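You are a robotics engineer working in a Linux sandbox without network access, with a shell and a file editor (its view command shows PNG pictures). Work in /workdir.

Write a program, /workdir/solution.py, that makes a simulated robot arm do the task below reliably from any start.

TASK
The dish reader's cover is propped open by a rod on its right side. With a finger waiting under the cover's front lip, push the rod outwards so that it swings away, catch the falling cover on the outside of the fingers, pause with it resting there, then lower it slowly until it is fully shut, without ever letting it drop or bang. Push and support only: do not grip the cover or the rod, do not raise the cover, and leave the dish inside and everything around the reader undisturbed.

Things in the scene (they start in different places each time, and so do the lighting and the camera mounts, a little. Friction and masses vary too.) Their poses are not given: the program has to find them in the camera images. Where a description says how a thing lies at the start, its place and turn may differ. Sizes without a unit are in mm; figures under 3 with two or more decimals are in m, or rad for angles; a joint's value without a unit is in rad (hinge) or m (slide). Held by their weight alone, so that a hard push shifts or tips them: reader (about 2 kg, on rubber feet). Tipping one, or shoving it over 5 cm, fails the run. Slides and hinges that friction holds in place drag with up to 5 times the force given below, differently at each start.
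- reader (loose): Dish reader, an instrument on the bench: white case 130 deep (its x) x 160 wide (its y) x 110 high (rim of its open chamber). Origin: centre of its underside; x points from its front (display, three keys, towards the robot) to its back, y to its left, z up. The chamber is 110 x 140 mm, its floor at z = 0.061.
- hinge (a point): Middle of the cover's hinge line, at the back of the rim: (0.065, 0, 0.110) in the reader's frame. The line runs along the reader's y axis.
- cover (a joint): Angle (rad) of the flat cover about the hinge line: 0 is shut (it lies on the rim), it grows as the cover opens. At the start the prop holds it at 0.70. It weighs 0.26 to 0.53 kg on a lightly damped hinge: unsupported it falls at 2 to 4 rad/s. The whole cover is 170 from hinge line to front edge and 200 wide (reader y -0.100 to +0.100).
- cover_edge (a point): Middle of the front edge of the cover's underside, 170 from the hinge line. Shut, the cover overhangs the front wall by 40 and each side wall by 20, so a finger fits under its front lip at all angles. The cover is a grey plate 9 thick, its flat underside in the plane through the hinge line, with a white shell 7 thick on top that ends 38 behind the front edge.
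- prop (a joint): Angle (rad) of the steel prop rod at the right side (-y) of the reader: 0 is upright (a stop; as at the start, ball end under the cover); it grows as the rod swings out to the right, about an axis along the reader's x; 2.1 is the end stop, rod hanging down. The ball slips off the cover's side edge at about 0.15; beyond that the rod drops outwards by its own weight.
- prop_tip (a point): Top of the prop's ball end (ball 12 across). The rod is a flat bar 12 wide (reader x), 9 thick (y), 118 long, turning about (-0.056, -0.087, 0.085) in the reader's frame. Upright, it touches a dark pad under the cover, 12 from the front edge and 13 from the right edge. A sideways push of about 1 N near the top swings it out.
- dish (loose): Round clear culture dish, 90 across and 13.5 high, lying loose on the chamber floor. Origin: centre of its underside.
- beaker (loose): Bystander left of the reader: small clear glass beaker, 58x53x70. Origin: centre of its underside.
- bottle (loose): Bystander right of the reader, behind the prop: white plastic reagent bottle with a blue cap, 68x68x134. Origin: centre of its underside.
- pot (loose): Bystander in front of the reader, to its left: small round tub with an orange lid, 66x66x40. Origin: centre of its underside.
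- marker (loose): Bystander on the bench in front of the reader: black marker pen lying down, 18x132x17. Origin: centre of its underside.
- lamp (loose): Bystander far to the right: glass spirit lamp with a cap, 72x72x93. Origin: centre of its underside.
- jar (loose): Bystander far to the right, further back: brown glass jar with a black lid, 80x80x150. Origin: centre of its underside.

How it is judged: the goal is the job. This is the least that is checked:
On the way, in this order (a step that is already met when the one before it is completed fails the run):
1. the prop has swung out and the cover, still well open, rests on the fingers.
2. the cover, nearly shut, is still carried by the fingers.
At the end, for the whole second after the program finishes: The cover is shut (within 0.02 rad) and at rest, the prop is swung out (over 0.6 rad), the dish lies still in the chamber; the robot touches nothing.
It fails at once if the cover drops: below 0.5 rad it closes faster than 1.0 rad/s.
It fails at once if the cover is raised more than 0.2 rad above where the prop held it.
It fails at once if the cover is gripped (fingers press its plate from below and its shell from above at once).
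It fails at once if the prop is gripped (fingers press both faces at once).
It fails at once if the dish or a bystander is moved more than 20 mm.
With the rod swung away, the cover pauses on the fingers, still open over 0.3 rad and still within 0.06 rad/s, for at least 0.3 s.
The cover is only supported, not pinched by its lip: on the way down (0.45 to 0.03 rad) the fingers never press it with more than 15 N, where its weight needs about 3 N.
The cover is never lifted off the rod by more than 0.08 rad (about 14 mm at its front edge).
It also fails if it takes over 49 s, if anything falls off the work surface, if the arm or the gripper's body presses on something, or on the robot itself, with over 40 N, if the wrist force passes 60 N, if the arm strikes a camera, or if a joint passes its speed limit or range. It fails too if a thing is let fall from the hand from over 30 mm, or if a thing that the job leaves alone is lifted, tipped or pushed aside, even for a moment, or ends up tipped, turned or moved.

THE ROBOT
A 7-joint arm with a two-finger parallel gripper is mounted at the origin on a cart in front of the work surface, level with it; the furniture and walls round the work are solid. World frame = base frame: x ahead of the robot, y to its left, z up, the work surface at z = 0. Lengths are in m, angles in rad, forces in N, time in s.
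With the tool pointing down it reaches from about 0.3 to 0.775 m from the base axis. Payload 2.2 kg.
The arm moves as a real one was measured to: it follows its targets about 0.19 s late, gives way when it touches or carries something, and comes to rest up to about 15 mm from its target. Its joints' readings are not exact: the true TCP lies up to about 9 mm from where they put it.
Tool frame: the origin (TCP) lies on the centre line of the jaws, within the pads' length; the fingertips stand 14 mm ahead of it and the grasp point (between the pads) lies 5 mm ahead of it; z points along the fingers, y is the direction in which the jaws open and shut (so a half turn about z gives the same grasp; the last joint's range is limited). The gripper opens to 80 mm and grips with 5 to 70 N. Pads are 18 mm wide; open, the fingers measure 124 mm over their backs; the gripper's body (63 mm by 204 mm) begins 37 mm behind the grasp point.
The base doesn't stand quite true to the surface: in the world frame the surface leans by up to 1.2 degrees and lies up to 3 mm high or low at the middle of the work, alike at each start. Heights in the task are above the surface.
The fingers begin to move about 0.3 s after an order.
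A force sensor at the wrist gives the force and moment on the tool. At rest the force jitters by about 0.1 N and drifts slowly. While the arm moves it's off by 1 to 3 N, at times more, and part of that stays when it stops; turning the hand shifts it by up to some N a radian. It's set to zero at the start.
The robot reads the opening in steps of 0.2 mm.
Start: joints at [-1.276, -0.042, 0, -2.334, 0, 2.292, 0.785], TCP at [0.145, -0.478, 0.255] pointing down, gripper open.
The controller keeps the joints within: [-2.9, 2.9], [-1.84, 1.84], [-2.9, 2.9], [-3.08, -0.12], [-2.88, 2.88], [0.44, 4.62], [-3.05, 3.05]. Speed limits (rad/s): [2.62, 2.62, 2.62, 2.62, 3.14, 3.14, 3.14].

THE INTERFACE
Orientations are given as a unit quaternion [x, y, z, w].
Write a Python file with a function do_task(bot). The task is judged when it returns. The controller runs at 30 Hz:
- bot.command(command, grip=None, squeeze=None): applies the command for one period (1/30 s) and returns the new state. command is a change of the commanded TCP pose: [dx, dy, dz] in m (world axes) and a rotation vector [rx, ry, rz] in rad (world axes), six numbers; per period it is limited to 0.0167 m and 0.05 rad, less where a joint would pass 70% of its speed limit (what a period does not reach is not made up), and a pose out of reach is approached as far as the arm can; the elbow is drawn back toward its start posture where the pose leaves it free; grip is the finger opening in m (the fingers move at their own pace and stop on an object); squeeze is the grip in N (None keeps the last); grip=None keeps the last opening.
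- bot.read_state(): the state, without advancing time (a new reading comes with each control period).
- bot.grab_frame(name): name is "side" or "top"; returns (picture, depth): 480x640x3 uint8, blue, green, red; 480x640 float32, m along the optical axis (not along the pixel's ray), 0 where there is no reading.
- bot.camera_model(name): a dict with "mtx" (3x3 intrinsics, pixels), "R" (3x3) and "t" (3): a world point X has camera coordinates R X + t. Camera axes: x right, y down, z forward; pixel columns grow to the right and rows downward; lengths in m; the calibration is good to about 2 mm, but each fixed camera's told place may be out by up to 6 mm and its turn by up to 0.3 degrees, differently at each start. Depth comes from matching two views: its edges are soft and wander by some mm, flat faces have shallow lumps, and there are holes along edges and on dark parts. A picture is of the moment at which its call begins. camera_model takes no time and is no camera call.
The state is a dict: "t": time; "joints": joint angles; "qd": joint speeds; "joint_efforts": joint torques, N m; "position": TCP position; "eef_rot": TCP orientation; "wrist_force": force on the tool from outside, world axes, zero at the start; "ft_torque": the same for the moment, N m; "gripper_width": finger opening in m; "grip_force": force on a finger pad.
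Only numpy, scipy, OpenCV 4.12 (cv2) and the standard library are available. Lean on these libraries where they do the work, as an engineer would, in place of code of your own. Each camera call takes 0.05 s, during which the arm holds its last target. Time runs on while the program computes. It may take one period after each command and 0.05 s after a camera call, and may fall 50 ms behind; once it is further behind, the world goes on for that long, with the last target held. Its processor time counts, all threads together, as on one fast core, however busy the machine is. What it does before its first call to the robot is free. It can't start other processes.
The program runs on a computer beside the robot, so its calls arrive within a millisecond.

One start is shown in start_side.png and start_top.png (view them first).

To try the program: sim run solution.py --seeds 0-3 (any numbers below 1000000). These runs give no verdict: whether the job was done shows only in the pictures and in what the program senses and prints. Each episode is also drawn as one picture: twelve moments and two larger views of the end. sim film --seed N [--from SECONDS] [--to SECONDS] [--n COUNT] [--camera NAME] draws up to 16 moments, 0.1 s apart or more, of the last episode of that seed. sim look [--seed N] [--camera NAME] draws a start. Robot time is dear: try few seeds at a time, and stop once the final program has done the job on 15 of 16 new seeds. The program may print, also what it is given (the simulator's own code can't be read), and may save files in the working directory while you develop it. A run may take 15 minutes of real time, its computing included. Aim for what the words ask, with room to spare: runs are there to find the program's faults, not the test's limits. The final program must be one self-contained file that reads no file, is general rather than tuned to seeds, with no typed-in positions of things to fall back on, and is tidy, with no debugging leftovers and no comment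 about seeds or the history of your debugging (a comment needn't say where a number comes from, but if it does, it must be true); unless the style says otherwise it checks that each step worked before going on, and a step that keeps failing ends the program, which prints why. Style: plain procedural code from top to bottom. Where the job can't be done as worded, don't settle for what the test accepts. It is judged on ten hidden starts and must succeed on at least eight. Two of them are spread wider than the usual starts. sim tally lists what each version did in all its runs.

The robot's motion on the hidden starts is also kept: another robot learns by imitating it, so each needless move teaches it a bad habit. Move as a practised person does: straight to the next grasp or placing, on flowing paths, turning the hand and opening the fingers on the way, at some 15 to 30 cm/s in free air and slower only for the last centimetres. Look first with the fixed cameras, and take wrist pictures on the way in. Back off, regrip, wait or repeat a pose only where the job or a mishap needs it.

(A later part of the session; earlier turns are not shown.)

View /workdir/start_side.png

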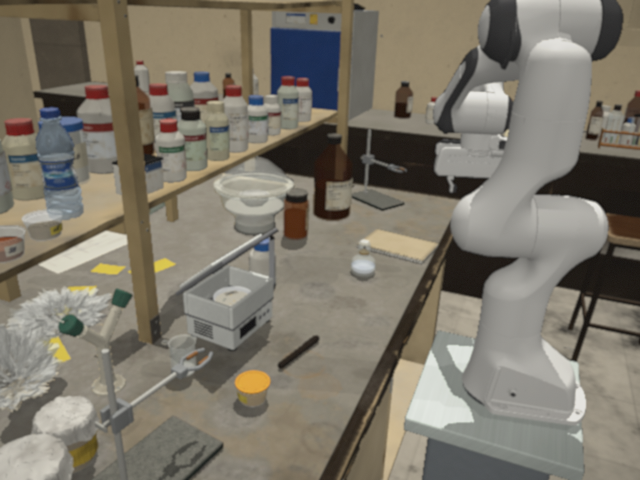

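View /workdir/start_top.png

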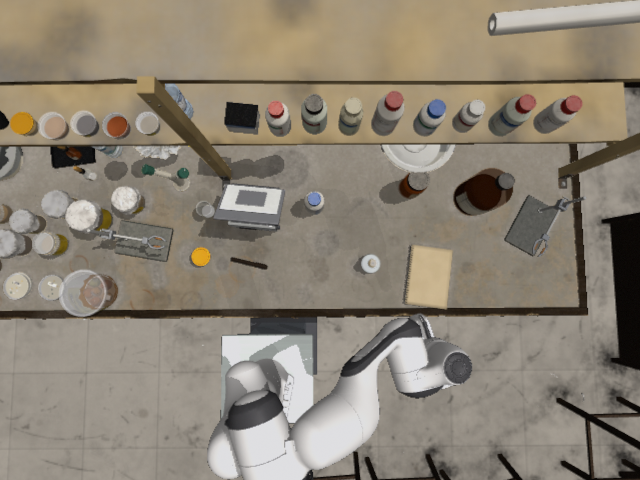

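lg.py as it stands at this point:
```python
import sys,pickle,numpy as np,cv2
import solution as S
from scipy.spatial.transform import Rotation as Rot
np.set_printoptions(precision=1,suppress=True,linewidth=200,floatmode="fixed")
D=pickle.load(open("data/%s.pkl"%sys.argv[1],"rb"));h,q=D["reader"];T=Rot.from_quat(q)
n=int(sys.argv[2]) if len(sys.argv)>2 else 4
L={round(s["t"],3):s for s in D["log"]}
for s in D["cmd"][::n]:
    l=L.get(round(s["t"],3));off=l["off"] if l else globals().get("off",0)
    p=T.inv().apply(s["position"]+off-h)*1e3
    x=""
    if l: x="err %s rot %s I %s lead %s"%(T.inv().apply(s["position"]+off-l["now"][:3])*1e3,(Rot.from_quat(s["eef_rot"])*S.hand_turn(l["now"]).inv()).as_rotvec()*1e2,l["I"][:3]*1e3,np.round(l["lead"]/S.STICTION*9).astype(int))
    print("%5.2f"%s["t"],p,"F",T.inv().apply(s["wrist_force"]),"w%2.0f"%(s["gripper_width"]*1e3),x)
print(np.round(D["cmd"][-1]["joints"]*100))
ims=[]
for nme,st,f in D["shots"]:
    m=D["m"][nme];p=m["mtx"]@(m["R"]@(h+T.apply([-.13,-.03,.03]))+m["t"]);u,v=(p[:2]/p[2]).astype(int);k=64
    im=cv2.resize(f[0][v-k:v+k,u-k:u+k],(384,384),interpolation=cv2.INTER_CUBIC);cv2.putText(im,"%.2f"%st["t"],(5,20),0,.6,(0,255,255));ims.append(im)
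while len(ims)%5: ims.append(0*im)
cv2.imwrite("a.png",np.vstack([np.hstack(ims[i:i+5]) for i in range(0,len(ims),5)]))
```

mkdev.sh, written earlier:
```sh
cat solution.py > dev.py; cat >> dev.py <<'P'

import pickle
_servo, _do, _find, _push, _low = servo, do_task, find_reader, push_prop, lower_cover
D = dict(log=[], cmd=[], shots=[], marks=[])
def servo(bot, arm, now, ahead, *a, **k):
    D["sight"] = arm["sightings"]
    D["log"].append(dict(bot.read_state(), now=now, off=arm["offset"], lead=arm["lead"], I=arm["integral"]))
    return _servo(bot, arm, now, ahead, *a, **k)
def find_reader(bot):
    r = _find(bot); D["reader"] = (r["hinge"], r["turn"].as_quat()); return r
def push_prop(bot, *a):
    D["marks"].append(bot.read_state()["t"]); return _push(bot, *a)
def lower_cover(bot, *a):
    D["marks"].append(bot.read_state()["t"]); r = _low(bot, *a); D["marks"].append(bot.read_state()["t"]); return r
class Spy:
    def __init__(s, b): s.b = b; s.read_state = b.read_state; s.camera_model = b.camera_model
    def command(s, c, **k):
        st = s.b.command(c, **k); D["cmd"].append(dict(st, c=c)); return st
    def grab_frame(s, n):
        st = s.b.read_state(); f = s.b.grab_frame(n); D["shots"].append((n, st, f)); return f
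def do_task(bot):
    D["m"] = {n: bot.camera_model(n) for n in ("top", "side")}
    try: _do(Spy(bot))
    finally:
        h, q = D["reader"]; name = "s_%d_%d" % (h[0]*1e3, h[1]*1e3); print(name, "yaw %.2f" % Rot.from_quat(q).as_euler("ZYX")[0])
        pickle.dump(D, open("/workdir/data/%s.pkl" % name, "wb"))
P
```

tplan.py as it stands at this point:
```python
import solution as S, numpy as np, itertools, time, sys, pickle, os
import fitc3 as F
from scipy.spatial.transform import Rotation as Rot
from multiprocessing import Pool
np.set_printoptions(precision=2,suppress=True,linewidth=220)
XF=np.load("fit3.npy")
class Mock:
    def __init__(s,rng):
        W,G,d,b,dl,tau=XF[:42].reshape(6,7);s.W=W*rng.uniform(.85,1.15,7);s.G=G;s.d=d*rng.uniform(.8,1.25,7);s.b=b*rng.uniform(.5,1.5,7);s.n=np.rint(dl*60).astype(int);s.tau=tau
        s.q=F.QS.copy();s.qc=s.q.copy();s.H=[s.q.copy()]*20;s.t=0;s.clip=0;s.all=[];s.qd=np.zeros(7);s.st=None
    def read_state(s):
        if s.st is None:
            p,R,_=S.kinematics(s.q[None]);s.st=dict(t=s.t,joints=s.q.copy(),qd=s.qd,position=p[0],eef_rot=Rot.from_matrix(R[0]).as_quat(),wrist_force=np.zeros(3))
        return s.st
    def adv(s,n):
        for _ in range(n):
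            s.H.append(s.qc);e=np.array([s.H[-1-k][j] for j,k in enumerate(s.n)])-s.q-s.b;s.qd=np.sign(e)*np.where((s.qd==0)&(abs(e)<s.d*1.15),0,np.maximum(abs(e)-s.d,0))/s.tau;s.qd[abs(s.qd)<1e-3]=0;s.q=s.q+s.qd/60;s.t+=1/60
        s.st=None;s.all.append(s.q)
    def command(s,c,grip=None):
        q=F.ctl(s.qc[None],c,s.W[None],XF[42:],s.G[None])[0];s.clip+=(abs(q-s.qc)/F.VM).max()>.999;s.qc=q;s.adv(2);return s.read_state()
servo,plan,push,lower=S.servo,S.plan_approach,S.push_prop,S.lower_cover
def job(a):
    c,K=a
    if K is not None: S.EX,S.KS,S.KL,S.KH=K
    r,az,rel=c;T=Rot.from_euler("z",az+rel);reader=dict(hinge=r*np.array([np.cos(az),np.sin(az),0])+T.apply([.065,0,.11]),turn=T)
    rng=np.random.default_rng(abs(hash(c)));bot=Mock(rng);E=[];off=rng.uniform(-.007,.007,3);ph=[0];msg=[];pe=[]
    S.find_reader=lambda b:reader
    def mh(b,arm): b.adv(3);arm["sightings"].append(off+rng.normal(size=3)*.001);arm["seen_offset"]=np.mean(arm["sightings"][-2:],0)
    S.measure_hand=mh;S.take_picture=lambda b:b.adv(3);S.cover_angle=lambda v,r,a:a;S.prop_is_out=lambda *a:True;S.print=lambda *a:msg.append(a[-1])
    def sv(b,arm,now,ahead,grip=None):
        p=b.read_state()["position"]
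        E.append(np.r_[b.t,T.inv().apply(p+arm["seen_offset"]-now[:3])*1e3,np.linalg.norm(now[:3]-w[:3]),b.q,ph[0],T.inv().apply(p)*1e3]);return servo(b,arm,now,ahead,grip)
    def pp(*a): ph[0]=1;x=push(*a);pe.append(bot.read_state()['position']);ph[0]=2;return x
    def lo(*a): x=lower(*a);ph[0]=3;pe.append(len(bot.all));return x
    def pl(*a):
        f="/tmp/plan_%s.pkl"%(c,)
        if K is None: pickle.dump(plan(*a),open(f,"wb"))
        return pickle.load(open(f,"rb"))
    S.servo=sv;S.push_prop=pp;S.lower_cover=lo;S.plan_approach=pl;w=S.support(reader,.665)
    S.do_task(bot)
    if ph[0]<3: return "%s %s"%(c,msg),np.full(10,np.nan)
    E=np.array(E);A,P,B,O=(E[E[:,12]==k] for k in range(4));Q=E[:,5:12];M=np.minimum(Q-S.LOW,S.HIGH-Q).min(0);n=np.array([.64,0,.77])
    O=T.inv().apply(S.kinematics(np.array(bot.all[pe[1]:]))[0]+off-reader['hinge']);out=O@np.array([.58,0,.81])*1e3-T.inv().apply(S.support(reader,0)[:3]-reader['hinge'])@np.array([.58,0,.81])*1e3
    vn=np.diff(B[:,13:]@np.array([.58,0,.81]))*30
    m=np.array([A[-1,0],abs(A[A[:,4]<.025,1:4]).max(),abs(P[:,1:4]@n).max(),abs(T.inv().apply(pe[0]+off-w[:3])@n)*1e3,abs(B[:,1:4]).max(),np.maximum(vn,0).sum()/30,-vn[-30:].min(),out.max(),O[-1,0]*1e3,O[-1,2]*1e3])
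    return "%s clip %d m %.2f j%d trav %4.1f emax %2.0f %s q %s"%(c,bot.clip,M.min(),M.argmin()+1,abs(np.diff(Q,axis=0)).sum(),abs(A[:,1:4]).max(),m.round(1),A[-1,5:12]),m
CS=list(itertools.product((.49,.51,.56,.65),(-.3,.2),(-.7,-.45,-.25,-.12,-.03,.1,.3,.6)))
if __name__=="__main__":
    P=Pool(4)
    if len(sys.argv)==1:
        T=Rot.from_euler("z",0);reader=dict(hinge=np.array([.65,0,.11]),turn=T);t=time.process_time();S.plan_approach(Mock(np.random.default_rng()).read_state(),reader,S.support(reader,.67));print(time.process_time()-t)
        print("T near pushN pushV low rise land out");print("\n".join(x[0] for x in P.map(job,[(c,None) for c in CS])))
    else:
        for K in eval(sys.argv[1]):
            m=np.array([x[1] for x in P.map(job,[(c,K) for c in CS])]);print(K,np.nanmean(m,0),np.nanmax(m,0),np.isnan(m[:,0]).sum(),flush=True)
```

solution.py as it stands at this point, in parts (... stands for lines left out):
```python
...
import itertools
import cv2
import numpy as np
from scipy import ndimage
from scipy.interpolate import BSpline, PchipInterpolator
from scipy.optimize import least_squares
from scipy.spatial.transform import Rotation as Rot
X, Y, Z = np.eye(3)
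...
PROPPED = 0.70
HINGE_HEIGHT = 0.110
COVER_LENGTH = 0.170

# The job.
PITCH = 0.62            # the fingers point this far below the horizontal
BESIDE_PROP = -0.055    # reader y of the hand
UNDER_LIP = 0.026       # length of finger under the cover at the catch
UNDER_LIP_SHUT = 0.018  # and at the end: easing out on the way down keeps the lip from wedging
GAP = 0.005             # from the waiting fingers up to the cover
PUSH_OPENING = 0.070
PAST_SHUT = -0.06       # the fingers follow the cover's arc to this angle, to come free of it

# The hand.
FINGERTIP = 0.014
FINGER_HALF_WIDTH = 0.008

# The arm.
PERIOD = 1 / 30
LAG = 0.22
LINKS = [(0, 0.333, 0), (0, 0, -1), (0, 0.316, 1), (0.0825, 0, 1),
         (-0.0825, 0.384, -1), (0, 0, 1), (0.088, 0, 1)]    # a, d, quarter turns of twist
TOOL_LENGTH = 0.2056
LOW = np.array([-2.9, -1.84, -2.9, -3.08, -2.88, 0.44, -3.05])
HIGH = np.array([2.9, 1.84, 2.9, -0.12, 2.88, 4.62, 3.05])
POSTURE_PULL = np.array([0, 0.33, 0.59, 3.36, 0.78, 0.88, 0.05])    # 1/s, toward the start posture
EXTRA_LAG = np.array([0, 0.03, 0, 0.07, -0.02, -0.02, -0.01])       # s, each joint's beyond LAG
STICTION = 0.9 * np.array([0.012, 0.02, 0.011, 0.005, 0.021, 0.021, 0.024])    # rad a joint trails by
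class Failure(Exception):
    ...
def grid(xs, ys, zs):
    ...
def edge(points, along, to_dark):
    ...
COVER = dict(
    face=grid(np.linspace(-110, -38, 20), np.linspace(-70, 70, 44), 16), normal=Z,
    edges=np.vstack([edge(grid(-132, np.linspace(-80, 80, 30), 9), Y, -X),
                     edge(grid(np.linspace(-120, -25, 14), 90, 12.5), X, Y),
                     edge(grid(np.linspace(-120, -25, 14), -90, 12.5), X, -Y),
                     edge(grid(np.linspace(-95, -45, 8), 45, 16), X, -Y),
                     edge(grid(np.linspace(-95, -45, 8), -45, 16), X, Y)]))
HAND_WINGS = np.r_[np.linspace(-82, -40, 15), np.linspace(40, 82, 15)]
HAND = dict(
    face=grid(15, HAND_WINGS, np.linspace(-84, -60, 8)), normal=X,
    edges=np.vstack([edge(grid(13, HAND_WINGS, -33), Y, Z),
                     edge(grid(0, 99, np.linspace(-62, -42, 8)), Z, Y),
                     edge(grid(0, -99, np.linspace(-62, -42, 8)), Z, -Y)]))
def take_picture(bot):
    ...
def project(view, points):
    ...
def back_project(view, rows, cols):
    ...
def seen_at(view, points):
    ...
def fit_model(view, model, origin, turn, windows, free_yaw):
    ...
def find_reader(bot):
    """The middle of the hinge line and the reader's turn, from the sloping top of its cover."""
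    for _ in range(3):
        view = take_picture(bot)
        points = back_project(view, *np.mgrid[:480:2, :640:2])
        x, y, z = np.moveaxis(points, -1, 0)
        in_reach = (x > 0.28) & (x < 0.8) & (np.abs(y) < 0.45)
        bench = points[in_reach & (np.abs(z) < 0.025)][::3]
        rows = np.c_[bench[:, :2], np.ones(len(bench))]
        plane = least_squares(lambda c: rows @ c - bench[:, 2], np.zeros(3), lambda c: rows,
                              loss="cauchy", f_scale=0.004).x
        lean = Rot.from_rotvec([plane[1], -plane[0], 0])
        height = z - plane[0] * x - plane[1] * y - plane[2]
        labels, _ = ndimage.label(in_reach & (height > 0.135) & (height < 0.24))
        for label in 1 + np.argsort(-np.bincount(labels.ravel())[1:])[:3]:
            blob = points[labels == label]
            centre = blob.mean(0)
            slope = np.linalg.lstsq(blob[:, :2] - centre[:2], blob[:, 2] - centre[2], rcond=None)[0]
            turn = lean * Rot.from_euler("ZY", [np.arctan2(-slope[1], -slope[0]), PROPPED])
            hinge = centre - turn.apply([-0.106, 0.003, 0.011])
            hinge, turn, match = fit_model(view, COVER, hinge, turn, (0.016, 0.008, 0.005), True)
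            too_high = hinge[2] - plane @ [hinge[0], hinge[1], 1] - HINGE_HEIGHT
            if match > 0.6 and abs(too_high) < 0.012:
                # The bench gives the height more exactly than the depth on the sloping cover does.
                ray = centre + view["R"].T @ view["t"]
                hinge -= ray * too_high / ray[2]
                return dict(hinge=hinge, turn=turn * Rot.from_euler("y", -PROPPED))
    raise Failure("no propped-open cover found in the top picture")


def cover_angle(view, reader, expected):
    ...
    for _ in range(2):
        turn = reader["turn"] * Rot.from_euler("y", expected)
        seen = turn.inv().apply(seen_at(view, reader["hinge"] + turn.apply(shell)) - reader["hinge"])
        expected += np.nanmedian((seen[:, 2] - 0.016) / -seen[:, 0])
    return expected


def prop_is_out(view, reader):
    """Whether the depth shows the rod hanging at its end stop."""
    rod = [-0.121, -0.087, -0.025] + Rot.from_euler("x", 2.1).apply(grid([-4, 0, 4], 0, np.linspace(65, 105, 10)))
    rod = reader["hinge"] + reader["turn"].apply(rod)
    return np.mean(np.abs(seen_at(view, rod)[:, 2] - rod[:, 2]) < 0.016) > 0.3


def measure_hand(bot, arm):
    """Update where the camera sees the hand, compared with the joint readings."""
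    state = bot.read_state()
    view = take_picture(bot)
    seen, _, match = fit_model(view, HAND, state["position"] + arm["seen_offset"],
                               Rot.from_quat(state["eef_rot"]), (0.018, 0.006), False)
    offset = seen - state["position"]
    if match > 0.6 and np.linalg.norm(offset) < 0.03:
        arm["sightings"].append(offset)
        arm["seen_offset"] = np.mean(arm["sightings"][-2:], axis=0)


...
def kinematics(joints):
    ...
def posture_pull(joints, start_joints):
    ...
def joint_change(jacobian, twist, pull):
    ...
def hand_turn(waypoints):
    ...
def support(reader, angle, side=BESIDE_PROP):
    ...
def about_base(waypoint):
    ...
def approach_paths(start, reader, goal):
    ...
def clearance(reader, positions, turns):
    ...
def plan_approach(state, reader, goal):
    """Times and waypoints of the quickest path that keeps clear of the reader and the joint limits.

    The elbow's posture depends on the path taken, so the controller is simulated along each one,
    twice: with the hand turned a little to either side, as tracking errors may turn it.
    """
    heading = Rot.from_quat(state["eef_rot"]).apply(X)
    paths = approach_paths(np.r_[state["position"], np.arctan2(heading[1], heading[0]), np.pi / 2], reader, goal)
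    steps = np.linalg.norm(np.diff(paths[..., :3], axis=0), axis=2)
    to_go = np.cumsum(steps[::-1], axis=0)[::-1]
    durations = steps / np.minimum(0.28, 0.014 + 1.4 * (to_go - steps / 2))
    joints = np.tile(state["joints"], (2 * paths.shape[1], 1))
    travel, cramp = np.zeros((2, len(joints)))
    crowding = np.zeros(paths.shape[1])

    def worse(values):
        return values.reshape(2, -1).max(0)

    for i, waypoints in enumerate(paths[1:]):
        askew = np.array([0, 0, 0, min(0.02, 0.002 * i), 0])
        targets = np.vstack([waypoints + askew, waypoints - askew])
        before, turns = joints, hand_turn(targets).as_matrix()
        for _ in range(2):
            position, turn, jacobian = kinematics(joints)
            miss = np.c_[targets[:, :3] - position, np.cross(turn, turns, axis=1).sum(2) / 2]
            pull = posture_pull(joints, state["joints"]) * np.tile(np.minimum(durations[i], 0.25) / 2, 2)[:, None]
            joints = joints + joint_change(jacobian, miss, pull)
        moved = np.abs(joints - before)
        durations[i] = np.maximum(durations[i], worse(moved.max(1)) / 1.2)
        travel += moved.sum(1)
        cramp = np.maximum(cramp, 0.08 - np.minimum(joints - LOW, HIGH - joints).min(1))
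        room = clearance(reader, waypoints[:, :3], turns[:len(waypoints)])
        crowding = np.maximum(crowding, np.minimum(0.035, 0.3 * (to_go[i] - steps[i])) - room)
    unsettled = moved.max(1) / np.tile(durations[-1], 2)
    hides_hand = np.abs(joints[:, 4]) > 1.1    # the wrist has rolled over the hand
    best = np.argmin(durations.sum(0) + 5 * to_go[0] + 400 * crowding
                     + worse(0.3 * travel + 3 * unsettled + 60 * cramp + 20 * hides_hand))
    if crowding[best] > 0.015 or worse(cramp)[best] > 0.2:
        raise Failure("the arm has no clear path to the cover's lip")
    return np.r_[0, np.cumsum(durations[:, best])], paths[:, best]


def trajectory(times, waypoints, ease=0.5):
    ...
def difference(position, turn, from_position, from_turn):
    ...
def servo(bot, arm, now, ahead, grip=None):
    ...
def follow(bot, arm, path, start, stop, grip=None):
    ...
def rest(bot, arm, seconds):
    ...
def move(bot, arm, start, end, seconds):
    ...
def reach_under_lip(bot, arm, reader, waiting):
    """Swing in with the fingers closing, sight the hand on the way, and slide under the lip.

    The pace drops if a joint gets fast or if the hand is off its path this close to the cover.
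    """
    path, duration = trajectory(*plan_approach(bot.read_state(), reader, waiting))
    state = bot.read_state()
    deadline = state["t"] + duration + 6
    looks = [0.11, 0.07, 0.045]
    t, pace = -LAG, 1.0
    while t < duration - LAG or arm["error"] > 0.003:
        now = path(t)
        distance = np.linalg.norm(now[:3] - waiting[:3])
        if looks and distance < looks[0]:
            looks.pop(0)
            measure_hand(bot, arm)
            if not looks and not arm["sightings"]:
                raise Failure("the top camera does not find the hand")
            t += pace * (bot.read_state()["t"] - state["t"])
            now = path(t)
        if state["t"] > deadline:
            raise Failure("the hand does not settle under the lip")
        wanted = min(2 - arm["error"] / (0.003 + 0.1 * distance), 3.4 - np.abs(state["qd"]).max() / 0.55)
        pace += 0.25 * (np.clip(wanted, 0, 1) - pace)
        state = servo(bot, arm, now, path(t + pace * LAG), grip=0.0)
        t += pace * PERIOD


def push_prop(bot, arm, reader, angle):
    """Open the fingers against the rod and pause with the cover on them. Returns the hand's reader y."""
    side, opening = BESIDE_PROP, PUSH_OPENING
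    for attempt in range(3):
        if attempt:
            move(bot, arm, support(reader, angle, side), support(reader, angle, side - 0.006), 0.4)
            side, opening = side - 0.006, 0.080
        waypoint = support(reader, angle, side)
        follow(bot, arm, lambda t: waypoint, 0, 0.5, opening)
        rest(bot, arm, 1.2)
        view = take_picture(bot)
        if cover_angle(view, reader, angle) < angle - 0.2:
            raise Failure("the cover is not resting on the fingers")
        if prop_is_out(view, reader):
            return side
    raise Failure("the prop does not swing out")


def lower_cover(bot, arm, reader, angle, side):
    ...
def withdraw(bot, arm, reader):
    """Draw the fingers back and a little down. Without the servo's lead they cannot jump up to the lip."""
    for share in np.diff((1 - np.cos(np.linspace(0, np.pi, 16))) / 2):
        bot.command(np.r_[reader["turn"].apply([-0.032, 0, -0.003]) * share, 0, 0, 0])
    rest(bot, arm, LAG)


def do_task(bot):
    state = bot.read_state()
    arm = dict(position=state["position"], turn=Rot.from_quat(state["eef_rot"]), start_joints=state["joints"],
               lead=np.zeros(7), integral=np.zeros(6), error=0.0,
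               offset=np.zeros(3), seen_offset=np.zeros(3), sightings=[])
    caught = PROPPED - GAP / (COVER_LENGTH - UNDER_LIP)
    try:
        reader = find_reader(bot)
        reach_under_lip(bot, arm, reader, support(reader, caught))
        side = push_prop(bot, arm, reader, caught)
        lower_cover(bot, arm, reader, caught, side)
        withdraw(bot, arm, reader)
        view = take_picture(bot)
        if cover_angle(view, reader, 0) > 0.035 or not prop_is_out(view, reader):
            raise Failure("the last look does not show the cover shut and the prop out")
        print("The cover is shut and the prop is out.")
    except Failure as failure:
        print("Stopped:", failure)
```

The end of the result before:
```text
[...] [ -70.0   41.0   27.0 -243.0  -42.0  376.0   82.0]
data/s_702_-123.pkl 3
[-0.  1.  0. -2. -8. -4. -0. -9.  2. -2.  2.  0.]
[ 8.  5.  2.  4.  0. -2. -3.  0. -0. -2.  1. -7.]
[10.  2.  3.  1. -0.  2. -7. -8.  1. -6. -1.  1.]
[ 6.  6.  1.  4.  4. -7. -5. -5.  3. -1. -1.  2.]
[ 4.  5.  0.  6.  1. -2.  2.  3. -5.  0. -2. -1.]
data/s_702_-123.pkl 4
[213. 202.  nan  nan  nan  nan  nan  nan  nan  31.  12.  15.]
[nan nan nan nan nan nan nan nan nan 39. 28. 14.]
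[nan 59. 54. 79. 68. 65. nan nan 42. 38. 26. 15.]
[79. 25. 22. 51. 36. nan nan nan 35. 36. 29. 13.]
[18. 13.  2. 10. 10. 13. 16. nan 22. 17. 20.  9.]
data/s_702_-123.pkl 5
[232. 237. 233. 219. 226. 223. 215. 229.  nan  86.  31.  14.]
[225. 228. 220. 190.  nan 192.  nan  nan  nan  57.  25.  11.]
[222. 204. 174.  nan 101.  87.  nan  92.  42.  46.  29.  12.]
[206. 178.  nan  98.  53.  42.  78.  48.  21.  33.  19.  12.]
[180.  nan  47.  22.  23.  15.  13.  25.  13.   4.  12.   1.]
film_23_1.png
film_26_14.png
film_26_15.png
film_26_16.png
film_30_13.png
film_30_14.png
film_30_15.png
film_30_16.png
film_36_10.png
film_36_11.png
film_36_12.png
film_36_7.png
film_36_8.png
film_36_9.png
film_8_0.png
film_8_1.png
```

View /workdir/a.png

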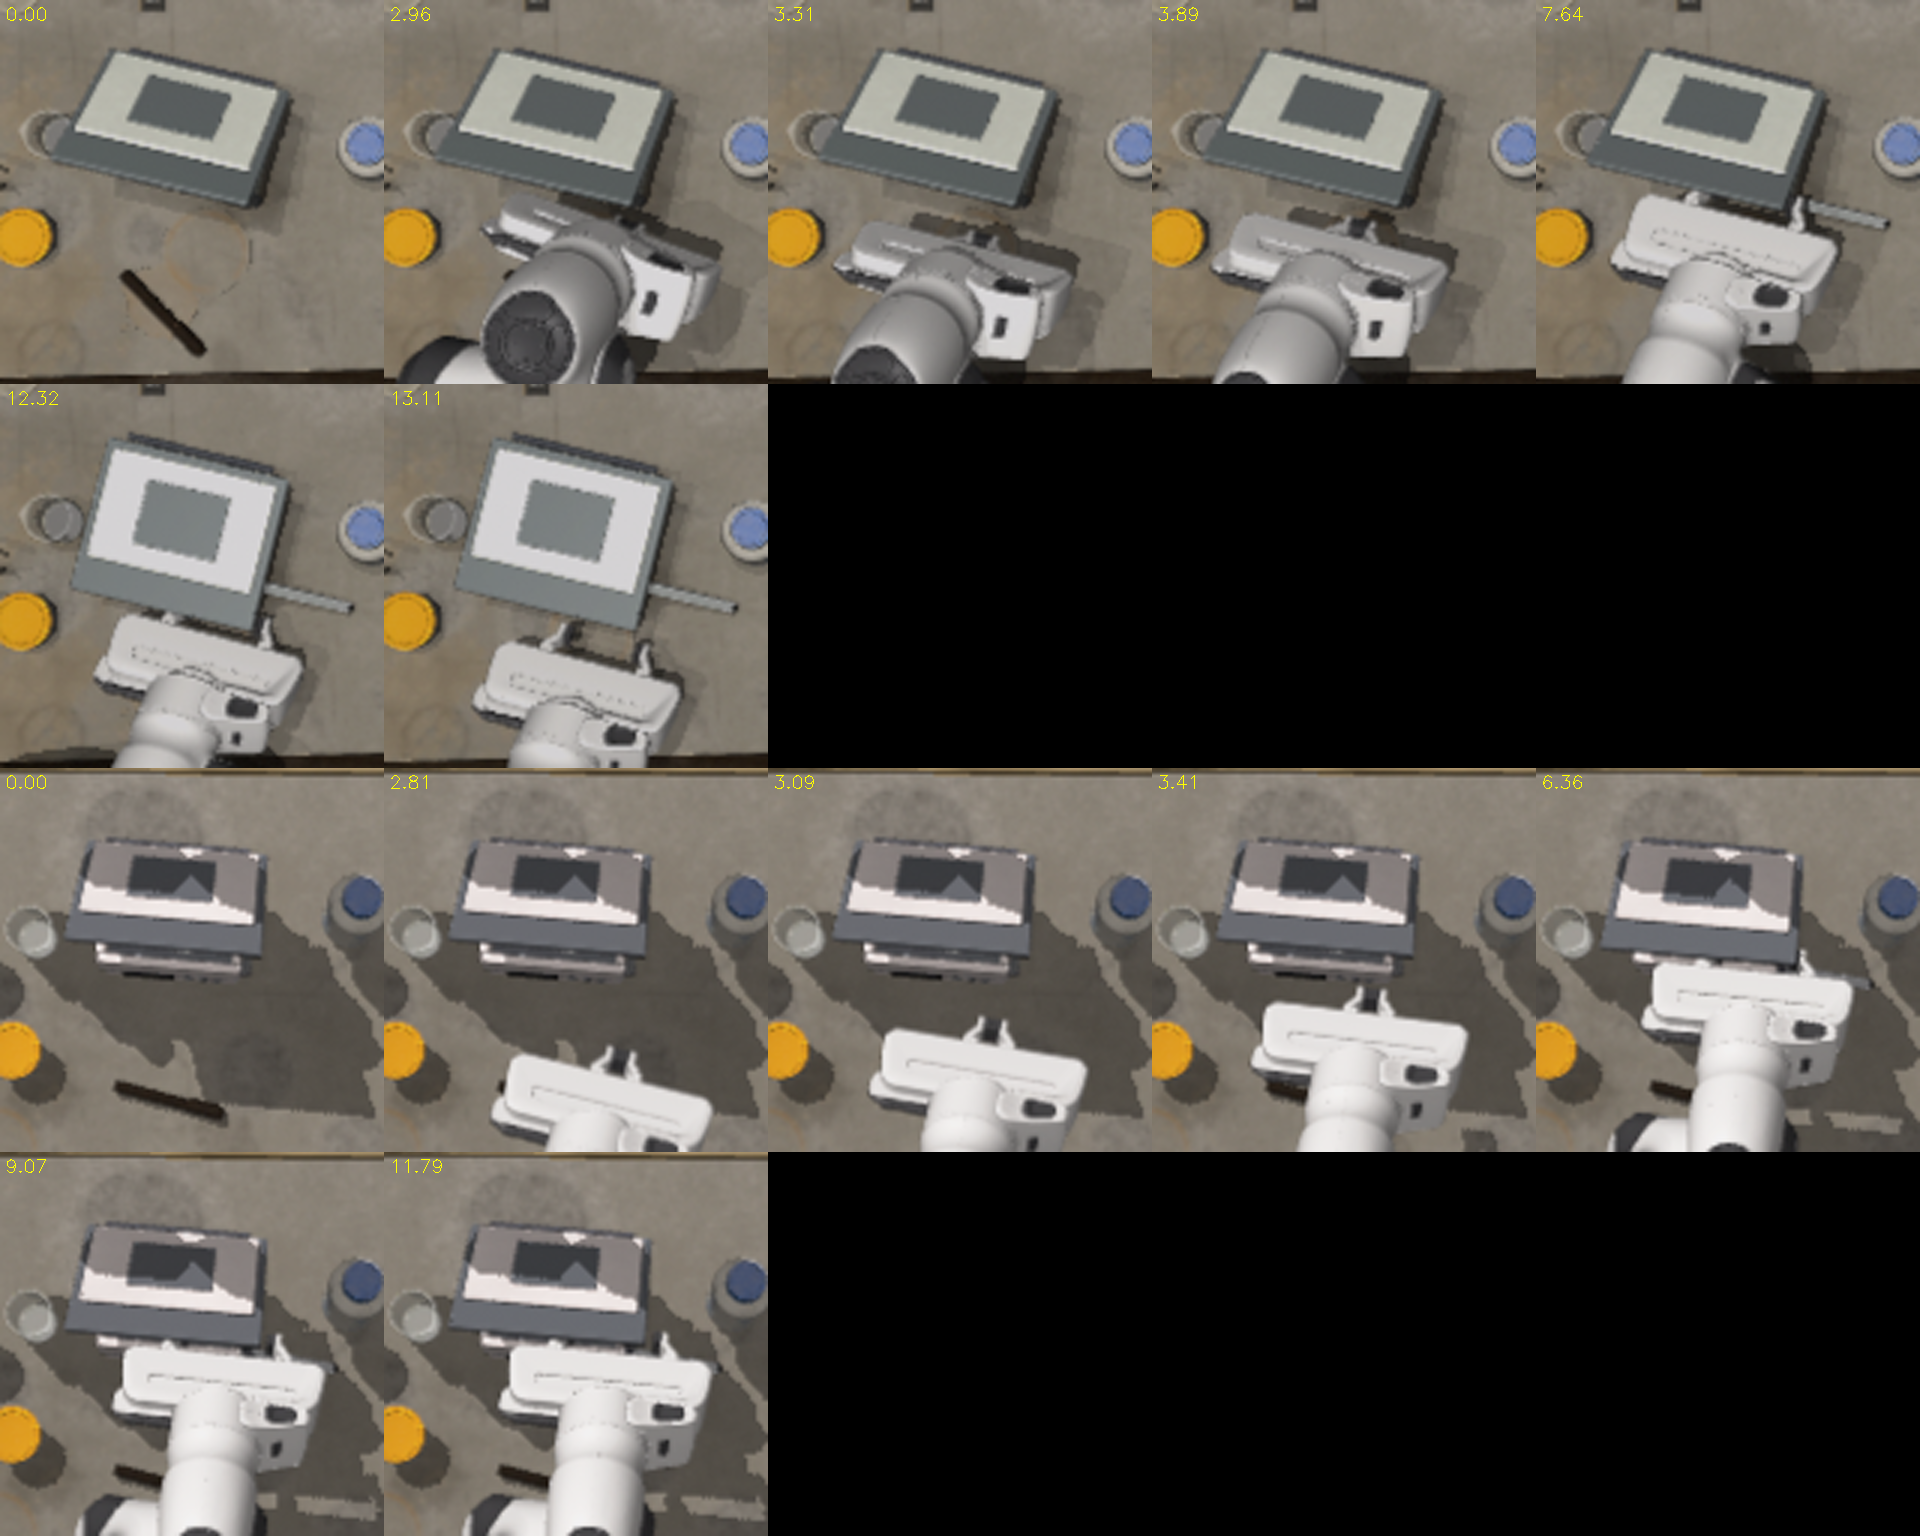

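```bash
cd /workdir; python3 - <<'E'
s=open("solution.py").read()
def between(a,b,new):
    global s
    i=s.index(a);j=s.index(b,i) if b else len(s);s=s[:i]+new+s[j:]
between("def prop_is_out","def measure_hand",'''def prop_is_out(view, reader):
    """Whether the depth shows the rod hanging at its end stop, as far as the hand does not hide it."""
    rod = [-0.121, -0.087, -0.025] + Rot.from_euler("x", 2.1).apply(grid([-4, 0, 4], 0, np.linspace(65, 108, 14)))
    rod = reader["hinge"] + reader["turn"].apply(rod)
    above = seen_at(view, rod)[:, 2] - rod[:, 2]
    return np.sum(np.abs(above) < 0.014) >= max(4, 0.3 * np.sum(above < 0.04))


''')
s=s.replace('''                return dict(hinge=hinge, turn=turn * Rot.from_euler("y", -PROPPED))
''','''                reader = dict(hinge=hinge, turn=turn * Rot.from_euler("y", -PROPPED))
                return dict(reader, seen_propped=cover_angle(view, reader, PROPPED))
''')
between("    path, duration = trajectory(*plan_approach","def push_prop",'''    path, duration = trajectory(*plan_approach(bot.read_state(), reader, waiting))
    state = bot.read_state()
    clock, ordered = [state["t"]], [0.0]    # when each time of the path was given to the arm
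    looks = [0.105, 0.06, 0.035]
    pace, distance = 1.0, np.inf
    while ordered[-1] < duration or arm["error"] > 0.003:
        if looks and distance < looks[0]:
            looks.pop(0)
            measure_hand(bot, arm)
            if not looks and not arm["sightings"]:
                raise Failure("the top camera does not find the hand")
        state = bot.read_state()
        if state["t"] > clock[0] + duration + 6:
            raise Failure("the hand does not settle under the lip")
        wanted = min(2 - arm["error"] / (0.003 + 0.1 * distance), 3.4 - np.abs(state["qd"]).max() / 0.55)
        pace += 0.15 * (np.clip(wanted, 0, 1) - pace)
        ordered.append(ordered[-1] + pace * (state["t"] - clock[-1]))
        clock.append(state["t"])
        now = path(np.interp(state["t"] - LAG, clock, ordered))
        distance = np.linalg.norm(now[:3] - waiting[:3])
        servo(bot, arm, now, path(ordered[-1]), grip=0.0)


''')
s=s.replace('''        if cover_angle(view, reader, angle) < angle - 0.2:
            raise Failure("the cover is not resting on the fingers")
        if prop_is_out(view, reader):''','''        sunk = reader["seen_propped"] - cover_angle(view, reader, angle)
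        if sunk > 0.2:
            raise Failure("the cover is not resting on the fingers")
        if sunk > 0.025 or prop_is_out(view, reader):''')
s=s.replace("< 0.035:\n            return","< SEEN_SHUT:\n            return").replace("> 0.035 or not prop","> SEEN_SHUT or not prop")
s=s.replace("\n# The hand.","SEEN_SHUT = 0.05        # a shut cover reads less than this in the lumpy depth\n\n# The hand.")
s=s.replace("worse(moved.max(1)) / 1.2)","worse(moved.max(1)) / np.minimum(1.2, JS + JK * to_go[i]))")
s=s.replace("def do_task","JS,JK=.3,8\ndef do_task")
open("solution.py","w").write(s)
t=open("tplan.py").read()
t=t.replace("S.EX,S.KS,S.KL,S.KH=K","S.JS,S.JK=K").replace("if K is None: pickle.dump","pickle.dump").replace("turn=T)\n    rng","turn=T,seen_propped=.7)\n    rng").replace("(.49,.51,.56,.65)","(.5,.52,.56,.65)")
open("tplan.py","w").write(t)
E
export OMP_NUM_THREADS=1; python3 tplan.py "[(5,0),(.3,8),(.2,6),(.4,12)]" ; cat > an14.py <<'E'
import pickle,solution as S,cv2,numpy as np,glob
from scipy.spatial.transform import Rotation as Rot
np.set_printoptions(precision=3,suppress=True,linewidth=170)
for f in glob.glob("data/s_*"):
    D=pickle.load(open(f,"rb"));h,q=D["reader"];rd=dict(hinge=h,turn=Rot.from_quat(q))
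    V=[dict(D["m"]["top"],grey=0,depth=s[2][1]) for s in D["shots"]]
    print(f,np.array([S.cover_angle(v,rd,.7) for v in V[:5]]),[int(S.prop_is_out(v,rd)) for v in V])
E
python3 an14.py
```

```text
(5, 0) [   4.38    3.71    1.25    1.39    2.13    0.18   11.94   -6.55 -198.05  -21.93] [   5.32   12.5     3.54    5.06    4.13    1.18   21.43   -3.25 -192.77  -18.1 ] 0
(0.3, 8) [   4.59    2.9     1.09    1.4     2.11    0.15   12.02   -6.55 -198.1   -21.96] [   6.92    6.26    3.07    5.06    3.99    0.9    21.43   -3.23 -192.84  -18.1 ] 0
(0.2, 6) [   4.75    2.66    0.99    1.46    2.1     0.16   11.96   -6.54 -198.21  -22.05] [   6.78    4.79    2.52    5.6     4.36    0.7    21.6    -3.99 -192.82  -18.09] 1
(0.4, 12) [   4.46    3.27    1.22    1.43    2.12    0.16   11.94   -6.54 -198.08  -21.94] [   5.98   10.32    3.47    5.06    4.13    1.16   21.43   -3.25 -192.82  -18.1 ] 0
data/s_620_-220.pkl [0.688 0.679 0.674 0.675 0.614] [0, 0, 0, 0, 1, 1, 1]
data/s_576_75.pkl [0.696 0.694 0.691 0.701 0.648] [0, 0, 0, 0, 1, 1, 1]
data/s_610_38.pkl [0.692 0.7   0.688 0.691 0.645] [0, 0, 0, 0, 1, 1, 1]
data/s_690_19.pkl [0.689 0.681 0.698 0.686 0.632] [0, 0, 0, 0, 1, 1, 1]
data/s_569_39.pkl [0.694 0.696 0.702 0.688 0.673] [0, 0, 0, 0, 1, 1, 1]
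data/s_648_-68.pkl [0.665 0.662 0.672 0.664 0.623] [0, 0, 0, 0, 1, 1, 1]
data/s_702_-123.pkl [0.69  0.688 0.698 0.688 0.624] [0, 0, 0, 0, 1, 1, 0]
data/s_627_6.pkl [0.673 0.666 0.698 0.678 0.633] [0, 0, 0, 0, 1, 1, 1]
data/s_544_207.pkl [0.683 0.691 0.697 0.69  0.633] [0, 0, 0, 0, 1, 1, 1]
data/s_617_-136.pkl [0.673 0.683 0.678 0.686 0.671] [0, 0, 0, 0, 1, 1, 1]
```

```bash
cd /workdir; python3 - <<'E'
s=open("solution.py").read()
s=s.replace("JS,JK=.3,8\n","").replace("JS + JK *","0.3 + 8 *").replace("np.clip(wanted, 0, 1)","np.clip(wanted, 0.15, 1)").replace("sunk > 0.025","sunk > 0.035")
s=s.replace("        distance = np.linalg.norm(now[:3] - waiting[:3])\n        servo","        distance = np.linalg.norm(now[:3] - waiting[:3])\n        servo")
s=s.replace('arm["error"] > 0.003:','arm["error"] > 0.0035:').replace("duration + 6:","duration + 10:")
open("solution.py","w").write(s)
E
OMP_NUM_THREADS=1 python3 tplan.py | cut -c1-100 | sed -n 3,36p; sh mkdev.sh; sim run dev.py --seeds 7,11 | grep -v drawn; python3 summ.py 2;  python3 lg.py s_576_75 4 | sed -n '18,55p'
```

```text
(0.5, -0.3, -0.7) clip 1 m 0.06 j4 trav  9.2 emax  7 [   4.2    2.5    0.3    0.4    2.2    0.1   10
(0.5, -0.3, -0.45) clip 1 m 0.02 j4 trav  9.8 emax  8 [   4.9    2.1    0.8    1.7    1.7    0.1   1
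(0.5, -0.3, -0.25) clip 1 m 0.04 j4 trav  8.9 emax 12 [   4.8    4.2    0.7    1.3    2.     0.    1
(0.5, -0.3, -0.12) clip 1 m 0.05 j4 trav  8.2 emax 11 [   4.4    3.3    0.6    0.6    1.9    0.    1
(0.5, -0.3, -0.03) clip 1 m 0.06 j4 trav 11.4 emax  8 [   5.4    5.1    1.1    3.8    1.6    0.1   1
(0.5, -0.3, 0.1) clip 1 m 0.11 j4 trav 11.2 emax  9 [   5.3    2.3    0.8    0.8    3.2    0.9   12.
(0.5, -0.3, 0.3) clip 1 m 0.10 j4 trav 10.7 emax  8 [   3.9    2.9    0.4    1.     4.     0.1   11.
(0.5, -0.3, 0.6) clip 0 m 0.18 j4 trav  9.7 emax  6 [   4.1    1.6    0.8    0.1    1.5    0.1   10.
(0.5, 0.2, -0.7) clip 0 m 0.09 j4 trav  9.4 emax 10 [   4.9    2.3    1.2    0.4    2.2    0.    11.
(0.5, 0.2, -0.45) clip 2 m 0.05 j4 trav 10.5 emax  9 [   5.8    2.6    1.5    2.8    1.4    0.1   12
(0.5, 0.2, -0.25) clip 1 m 0.02 j4 trav  8.4 emax  7 [   5.4    3.5    1.2    1.5    1.4    0.1   11
(0.5, 0.2, -0.12) clip 0 m 0.05 j4 trav  9.5 emax  7 [   5.4    3.6    0.5    1.3    2.4    0.5   11
(0.5, 0.2, -0.03) clip 0 m 0.03 j4 trav 12.0 emax  6 [   6.9    6.3    0.9    1.5    2.7    0.1   11
(0.5, 0.2, 0.1) clip 1 m 0.10 j4 trav 12.2 emax  6 [   6.2    2.8    2.3    2.4    1.5    0.1   11.7
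(0.5, 0.2, 0.3) clip 0 m 0.08 j4 trav  9.6 emax 12 [   4.5    2.6    1.4    0.4    1.5    0.1   18.1
(0.5, 0.2, 0.6) clip 0 m 0.16 j4 trav 10.5 emax  8 [   4.7    3.5    1.8    2.4    2.1    0.    10. 
(0.52, -0.3, -0.7) clip 1 m 0.09 j4 trav  8.5 emax 10 [   4.     3.     0.8    1.     1.4    0.    1
(0.52, -0.3, -0.45) clip 0 m 0.08 j4 trav  9.4 emax  6 [   4.7    2.3    1.2    3.     2.5    0.    
(0.52, -0.3, -0.25) clip 1 m 0.06 j4 trav  8.6 emax  6 [   4.4    3.1    0.6    0.2    1.8    0.1   
(0.52, -0.3, -0.12) clip 0 m 0.07 j4 trav  7.8 emax  8 [   4.2    3.6    0.7    1.8    1.8    0.    
(0.52, -0.3, -0.03) clip 0 m 0.03 j4 trav  6.7 emax  9 [   3.9    3.8    0.8    1.1    1.4    0.1   
(0.52, -0.3, 0.1) clip 0 m 0.08 j4 trav  8.6 emax  9 [   3.9    1.8    1.     0.2    1.2    0.    11
(0.52, -0.3, 0.3) clip 0 m 0.08 j4 trav  8.7 emax 10 [   4.2    2.7    1.8    0.5    1.6    0.2   13
(0.52, -0.3, 0.6) clip 0 m 0.18 j4 trav  9.7 emax 12 [   4.1    2.8    0.3    0.3    1.8    0.    11
(0.52, 0.2, -0.7) clip 1 m 0.09 j4 trav  9.1 emax  9 [   4.8    2.7    0.4    0.2    1.5    0.1   11
(0.52, 0.2, -0.45) clip 0 m 0.07 j4 trav 10.2 emax 14 [   5.5    2.6    0.6    0.2    2.8    0.2   1
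(0.52, 0.2, -0.25) clip 0 m 0.08 j4 trav  8.1 emax  9 [   5.1    6.     0.9    1.4    1.5    0.1   1
(0.52, 0.2, -0.12) clip 0 m 0.10 j4 trav  8.7 emax  7 [   5.3    3.1    1.1    0.5    1.9    0.3   1
(0.52, 0.2, -0.03) clip 0 m 0.04 j4 trav  7.3 emax  9 [   4.8    1.6    0.3    1.     1.5    0.3   1
(0.52, 0.2, 0.1) clip 0 m 0.09 j4 trav  9.2 emax  8 [   4.5    3.     0.8    3.7    1.3    0.2   11.
(0.52, 0.2, 0.3) clip 0 m 0.09 j4 trav  8.6 emax 13 [   4.8    4.2    2.1    2.7    1.8    0.1   15.
(0.52, 0.2, 0.6) clip 0 m 0.13 j4 trav 10.8 emax 10 [   4.7    2.6    0.9    1.8    2.4    0.3   15.
(0.56, -0.3, -0.7) clip 1 m 0.17 j4 trav  7.9 emax 10 [   4.1    3.2    0.6    1.6    2.4    0.    1
(0.56, -0.3, -0.45) clip 1 m 0.10 j4 trav  8.7 emax  6 [   3.9    2.6    0.8    0.5    2.9    0.6   
seed 7: ran (15.02 s, 0.28 s of it while the program computed)
  peaks (forces smoothed over 0.04 s; joint_speed as a share of its limit): {'wrist_N': 3.39, 'joint_speed': 0.3}
  printed:
    The cover is shut and the prop is out.
    s_576_75 yaw -0.25
seed 11: ran (13.27 s, 0.29 s of it while the program computed)
  peaks (forces smoothed over 0.04 s; joint_speed as a share of its limit): {'wrist_N': 2.14, 'joint_speed': 0.42}
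  printed:
    The cover is shut and the prop is out.
    s_702_-123 yaw -0.08
2 run
s_576_75 r 0.52 az 0.18 rel -0.43 [ 6.5  8.3 12.9] sight [[2.2, 5.6, -7.1], [0.6, 1.6, -1.0], [0.4, 0.9, -5.7]]
    drop 0.060 (a0 0.700) shut 0.012 tries 1 nearerr 9.0 pause err [-1.7 -1.9 -2.5] pause v 0.0 load [-0.9  0.9 -0.9] rise 0.0 vmax 48 land z -11.7 (end -18.9) v 11 Fmax 3.7 moved [-1.   0.3  0.7] -0.001 lim 0.08
s_702_-123 r 0.65 az -0.18 rel 0.11 [ 4.8  6.5 11.2] sight [[-9.5, -1.8, -5.9], [-9.3, -1.7, -5.8], [-8.6, -1.2, -7.0]]
    drop 0.072 (a0 0.699) shut 0.008 tries 1 nearerr 6.4 pause err [-1.9 -2.6 -5.2] pause v 0.4 load [-1.7 -0.8 -0.8] rise 0.0 vmax 51 land z -7.0 (end -17.5) v 3 Fmax 2.5 moved [-1.1  0.5  1. ] 0.002 lim 0.13
 2.62 [-126.0 -180.6  192.0] F [ 0.1 -1.1  1.0] w 0 err [-3.0  1.0 -1.7] rot [-0.1  0.5 -0.2] I [-7.1 -4.7  0.3] lead [ 9 -9  9 -9  9  9  9]
 2.76 [-135.4 -147.9  188.8] F [ 1.3  0.0 -0.2] w 0 err [-4.1  0.3 -2.6] rot [-0.0  0.6 -0.3] I [-6.5 -5.0  0.7] lead [ 9 -9  9 -9  9  9  9]
 2.89 [-145.9 -120.1  182.0] F [-0.5  0.1 -0.3] w 0 err [-5.3 -0.7 -3.8] rot [ 0.0  0.8 -0.4] I [-5.6 -5.3  1.4] lead [ 9 -9  9 -9  9  9  9]
 3.02 [-155.5  -98.8  171.5] F [-0.8  0.0 -0.0] w 0 
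 3.21 [-165.4  -80.6  151.4] F [ 0.4 -1.1  0.4] w 0 err [-8.0 -4.4 -8.2] rot [-0.7  2.9  0.1] I [-3.0 -5.2  3.6] lead [ 9  9  9 -9 -9  9  9]
 3.34 [-170.7  -70.3  134.8] F [-1.1  0.7 -0.6] w 0 err [-10.4  -2.8 -12.1] rot [-0.6  3.1  1.0] I [-1.1 -4.9  5.6] lead [-9  9  9 -9 -9  9  9]
 3.48 [-169.6  -69.1  128.1] F [-1.5  0.4 -1.3] w 0 
 3.66 [-162.1  -71.9  130.8] F [-0.3 -0.9  0.2] w 0 err [ -1.0 -11.4   1.6] rot [ 0.2  0.9 -0.8] I [ 2.3 -3.4  8.9] lead [-9  9  9 -9 -9  9  9]
 3.79 [-160.7  -63.9  127.7] F [-0.6  0.5  0.3] w 0 err [-0.0 -4.4  1.8] rot [-0.2 -0.2 -0.3] I [ 2.8 -1.6  8.4] lead [-9  9  9 -9 -9  9  9]
 3.92 [-162.0  -58.4  121.1] F [-1.3 -0.3 -0.0] w 0 err [-1.8  0.3 -1.4] rot [0.0 0.2 0.0] I [ 3.1 -1.2  8.4] lead [-9  9  9 -9 -9  9  9]
 4.06 [-161.1  -59.6  117.2] F [-0.3  0.5 -0.6] w 0 err [-1.7 -1.8 -1.4] rot [ 0.3  0.4 -0.1] I [ 3.4 -1.3  8.7] lead [-9  9  9 -9 -9  9  9]
 4.19 [-159.0  -60.3  114.4] F [-0.4 -0.9 -0.0] w 0 err [-0.6 -3.3 -0.2] rot [ 0.2  0.3 -0.2] I [ 3.8 -0.9  8.9] lead [-9  9  9 -9 -9  9  9]
 4.33 [-157.4  -58.0  111.2] F [-0.9  0.2  0.1] w 0 err [-0.3 -1.5  0.2] rot [ 0.1  0.2 -0.0] I [ 4.0 -0.3  8.9] lead [-9  9  9 -9 -9  9  9]
 4.51 [-156.1  -57.5  108.1] F [-0.7 -0.3 -0.3] w 0 err [-1.0 -1.6  1.2] rot [0.1 0.2 0.2] I [ 4.2 -0.1  8.7] lead [-9  9  9 -9 -1  9  9]
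 4.64 [-154.0  -57.2  105.4] F [-1.1  0.4 -0.3] w 0 err [-0.3 -1.7  1.0] rot [ 0.6 -0.2 -0.3] I [4.5 0.2 8.4] lead [-9  9  9 -9  9  9  9]
 4.78 [-152.0  -58.0  102.5] F [-0.9  0.2 -0.1] w 0 err [ 0.1 -2.6  0.3] rot [ 1.2 -0.4 -1.5] I [4.6 0.6 8.3] lead [-9  9  9 -8  9  9  9]
 4.91 [-150.5  -57.8  100.9] F [-0.7 -0.3 -0.1] w 0 err [ 0.1 -2.6  0.7] rot [ 1.2 -0.4 -1.2] I [4.7 1.2 8.2] lead [-9  7  9 -2  9  9  9]
 5.04 [-148.9  -55.9  100.0] F [-0.8  0.4 -0.3] w 0 err [ 0.1 -0.9  1.6] rot [ 1.4 -0.6 -0.6] I [4.8 1.6 8.1] lead [-9 -6  9  9  9  9  9]
 5.17 [-144.4  -54.4  102.1] F [ 0.1 -0.6 -0.4] w 0 err [2.9 0.6 5.2] rot [ 1.1 -1.5 -0.2] I [4.6 1.6 7.5] lead [-9 -9  9  9  9  9  9]
 5.31 [-140.4  -54.9  103.0] F [-0.5 -0.4 -0.1] w 0 err [ 4.9 -0.1  7.5] rot [ 0.1 -1.9 -0.2] I [3.8 1.8 6.2] lead [-9 -9  9  9  9  9  9]
 5.44 [-140.1  -55.0   99.9] F [-0.5  0.3 -0.3] w 0 err [ 3.3 -0.2  5.7] rot [-0.2 -1.4 -0.2] I [3.0 2.0 4.8] lead [-9 -9  9  9 -1  9  9]
 5.58 [-140.5  -53.9   96.8] F [-0.8  0.2 -0.5] w 0 err [1.3 1.0 3.4] rot [-0.7 -0.8  0.7] I [2.5 2.2 3.8] lead [-9 -9  9  9 -9  9  9]
 5.71 [-141.0  -52.1   94.5] F [-0.5  0.2 -0.3] w 0 err [-0.4  2.7  1.7] rot [-1.0 -0.4  1.7] I [2.3 1.9 3.3] lead [-9 -9  9  9 -9  9  9]
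 5.84 [-139.3  -52.5   93.9] F [-1.0 -0.3  0.3] w 0 err [-0.3  2.3  1.6] rot [-0.7 -0.2  1.6] I [2.3 1.3 3.0] lead [-9 -9  9  9 -9  9  9]
 5.97 [-136.6  -53.3   93.6] F [-0.8 -0.4 -0.1] w 0 err [0.4 1.6 2.0] rot [-0.5 -0.1  1.3] I [2.2 0.9 2.6] lead [-9 -9  9  9 -9  9  9]
 6.11 [-134.2  -53.5   92.8] F [-0.5 -0.1 -0.2] w 0 err [0.4 1.4 1.7] rot [-0.4  0.1  1.2] I [2.0 0.7 2.3] lead [-9 -9  9  9 -9  9  9]
 6.24 [-132.5  -53.7   91.5] F [-1.0  0.3 -0.0] w 0 err [-0.1  1.2  0.7] rot [-0.4  0.4  1.1] I [1.9 0.4 2.0] lead [-9 -9  9  9 -9  9  9]
 6.38 [-131.1  -54.2   90.5] F [-1.0  0.1 -0.2] w 0 err [-0.4  0.8 -0.1] rot [-0.6  0.5  0.9] I [1.9 0.2 1.9] lead [-9 -9  9  9 -9  9  9]
 6.51 [-130.1  -54.5   89.9] F [-0.8  0.1 -0.1] w 0 err [-0.8  0.5 -0.6] rot [-0.6  0.7  0.7] I [2.0 0.1 2.0] lead [-8 -9 -9  9 -9  9  9]
 6.64 [-128.7  -55.7   91.2] F [ 0.3 -0.2  0.5] w 0 err [ 0.6 -0.7  0.7] rot [-0.6 -0.1  0.2] I [2.0 0.0 2.0] lead [ 9 -9 -9  4 -9  4  9]
 6.78 [-128.4  -55.2   91.7] F [-0.7  0.1 -0.5] w 0 err [ 1.0 -0.2  1.2] rot [-0.5 -0.3  0.3] I [1.9 0.2 1.8] lead [ 9 -9 -9 -1 -9 -3  9]
 6.91 [-128.4  -55.2   91.7] F [-0.5  0.5 -0.1] w 7 err [ 0.9 -0.2  1.2] rot [-0.5 -0.3  0.3] I [1.7 0.2 1.6] lead [ 9 -9 -9 -7 -9 -9  9]
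 7.04 [-129.0  -56.0   90.7] F [-0.8  0.9  0.4] w19 
 7.17 [-129.3  -56.4   90.1] F [-0.2  0.7  0.2] w33 
 7.31 [-130.0  -56.9   89.2] F [-0.9  1.0 -0.6] w46 
 7.44 [-130.8  -57.0   88.3] F [-1.1  0.9 -0.9] w60 
 7.58 [-131.0  -56.9   88.1] F [-1.2  0.9 -0.7] w69 
 7.71 [-131.1  -56.9   88.0] F [-1.1  0.9 -0.5] w70
```

```bash
cd /workdir; python3 - <<'E'
s=open("solution.py").read()
s=s.replace("GAP = 0.005 ","GAP = 0.004 ")
s=s.replace("travel, cramp = np.zeros((2, len(joints)))","travel, cramp, jolts = np.zeros((3, len(joints)))\n    sense = np.zeros_like(joints)")
s=s.replace("        travel += moved.sum(1)\n","""        travel += moved.sum(1)
        sense, reverses = np.sign(joints - before), (joints - before) * sense < 0
        backlash = STICTION * np.linalg.norm(jacobian[:, :3], axis=1)
        jolts += (reverses * backlash).sum(1) * np.tile(to_go[i] < 0.035, 2)
""").replace("60 * cramp +","60 * cramp + JS * jolts +").replace("def do_task","JS=0\ndef do_task")
open("solution_try.py","w").write(s)
E
sed -i 's/GAP = 0.005 /GAP = 0.004 /' solution.py; sed 's/import solution as S/import solution_try as S/; s/\.665/.672/g' tplan.py > tplan2.py;  OMP_NUM_THREADS=1 python3 tplan2.py "[(0,0),(60,0),(200,0)]"
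```

```text
(0, 0) [   4.59    2.9     1.09    1.43    2.12    0.16   11.94   -6.54 -198.09  -21.93] [   6.98    5.76    3.31    5.51    4.3     1.09   21.88   -3.22 -192.83  -18.09] 0
(60, 0) [   4.57    2.89    1.11    1.38    2.11    0.15   11.82   -6.57 -198.08  -21.95] [   6.25    5.74    3.31    5.51    4.63    1.09   21.88   -3.22 -192.83  -18.09] 0
(200, 0) [   4.52    2.8     1.07    1.42    2.17    0.15   11.52   -6.55 -197.97  -21.84] [   5.82    5.17    2.47    5.51    4.63    1.09   17.03   -3.22 -192.83  -18.09] 0
```

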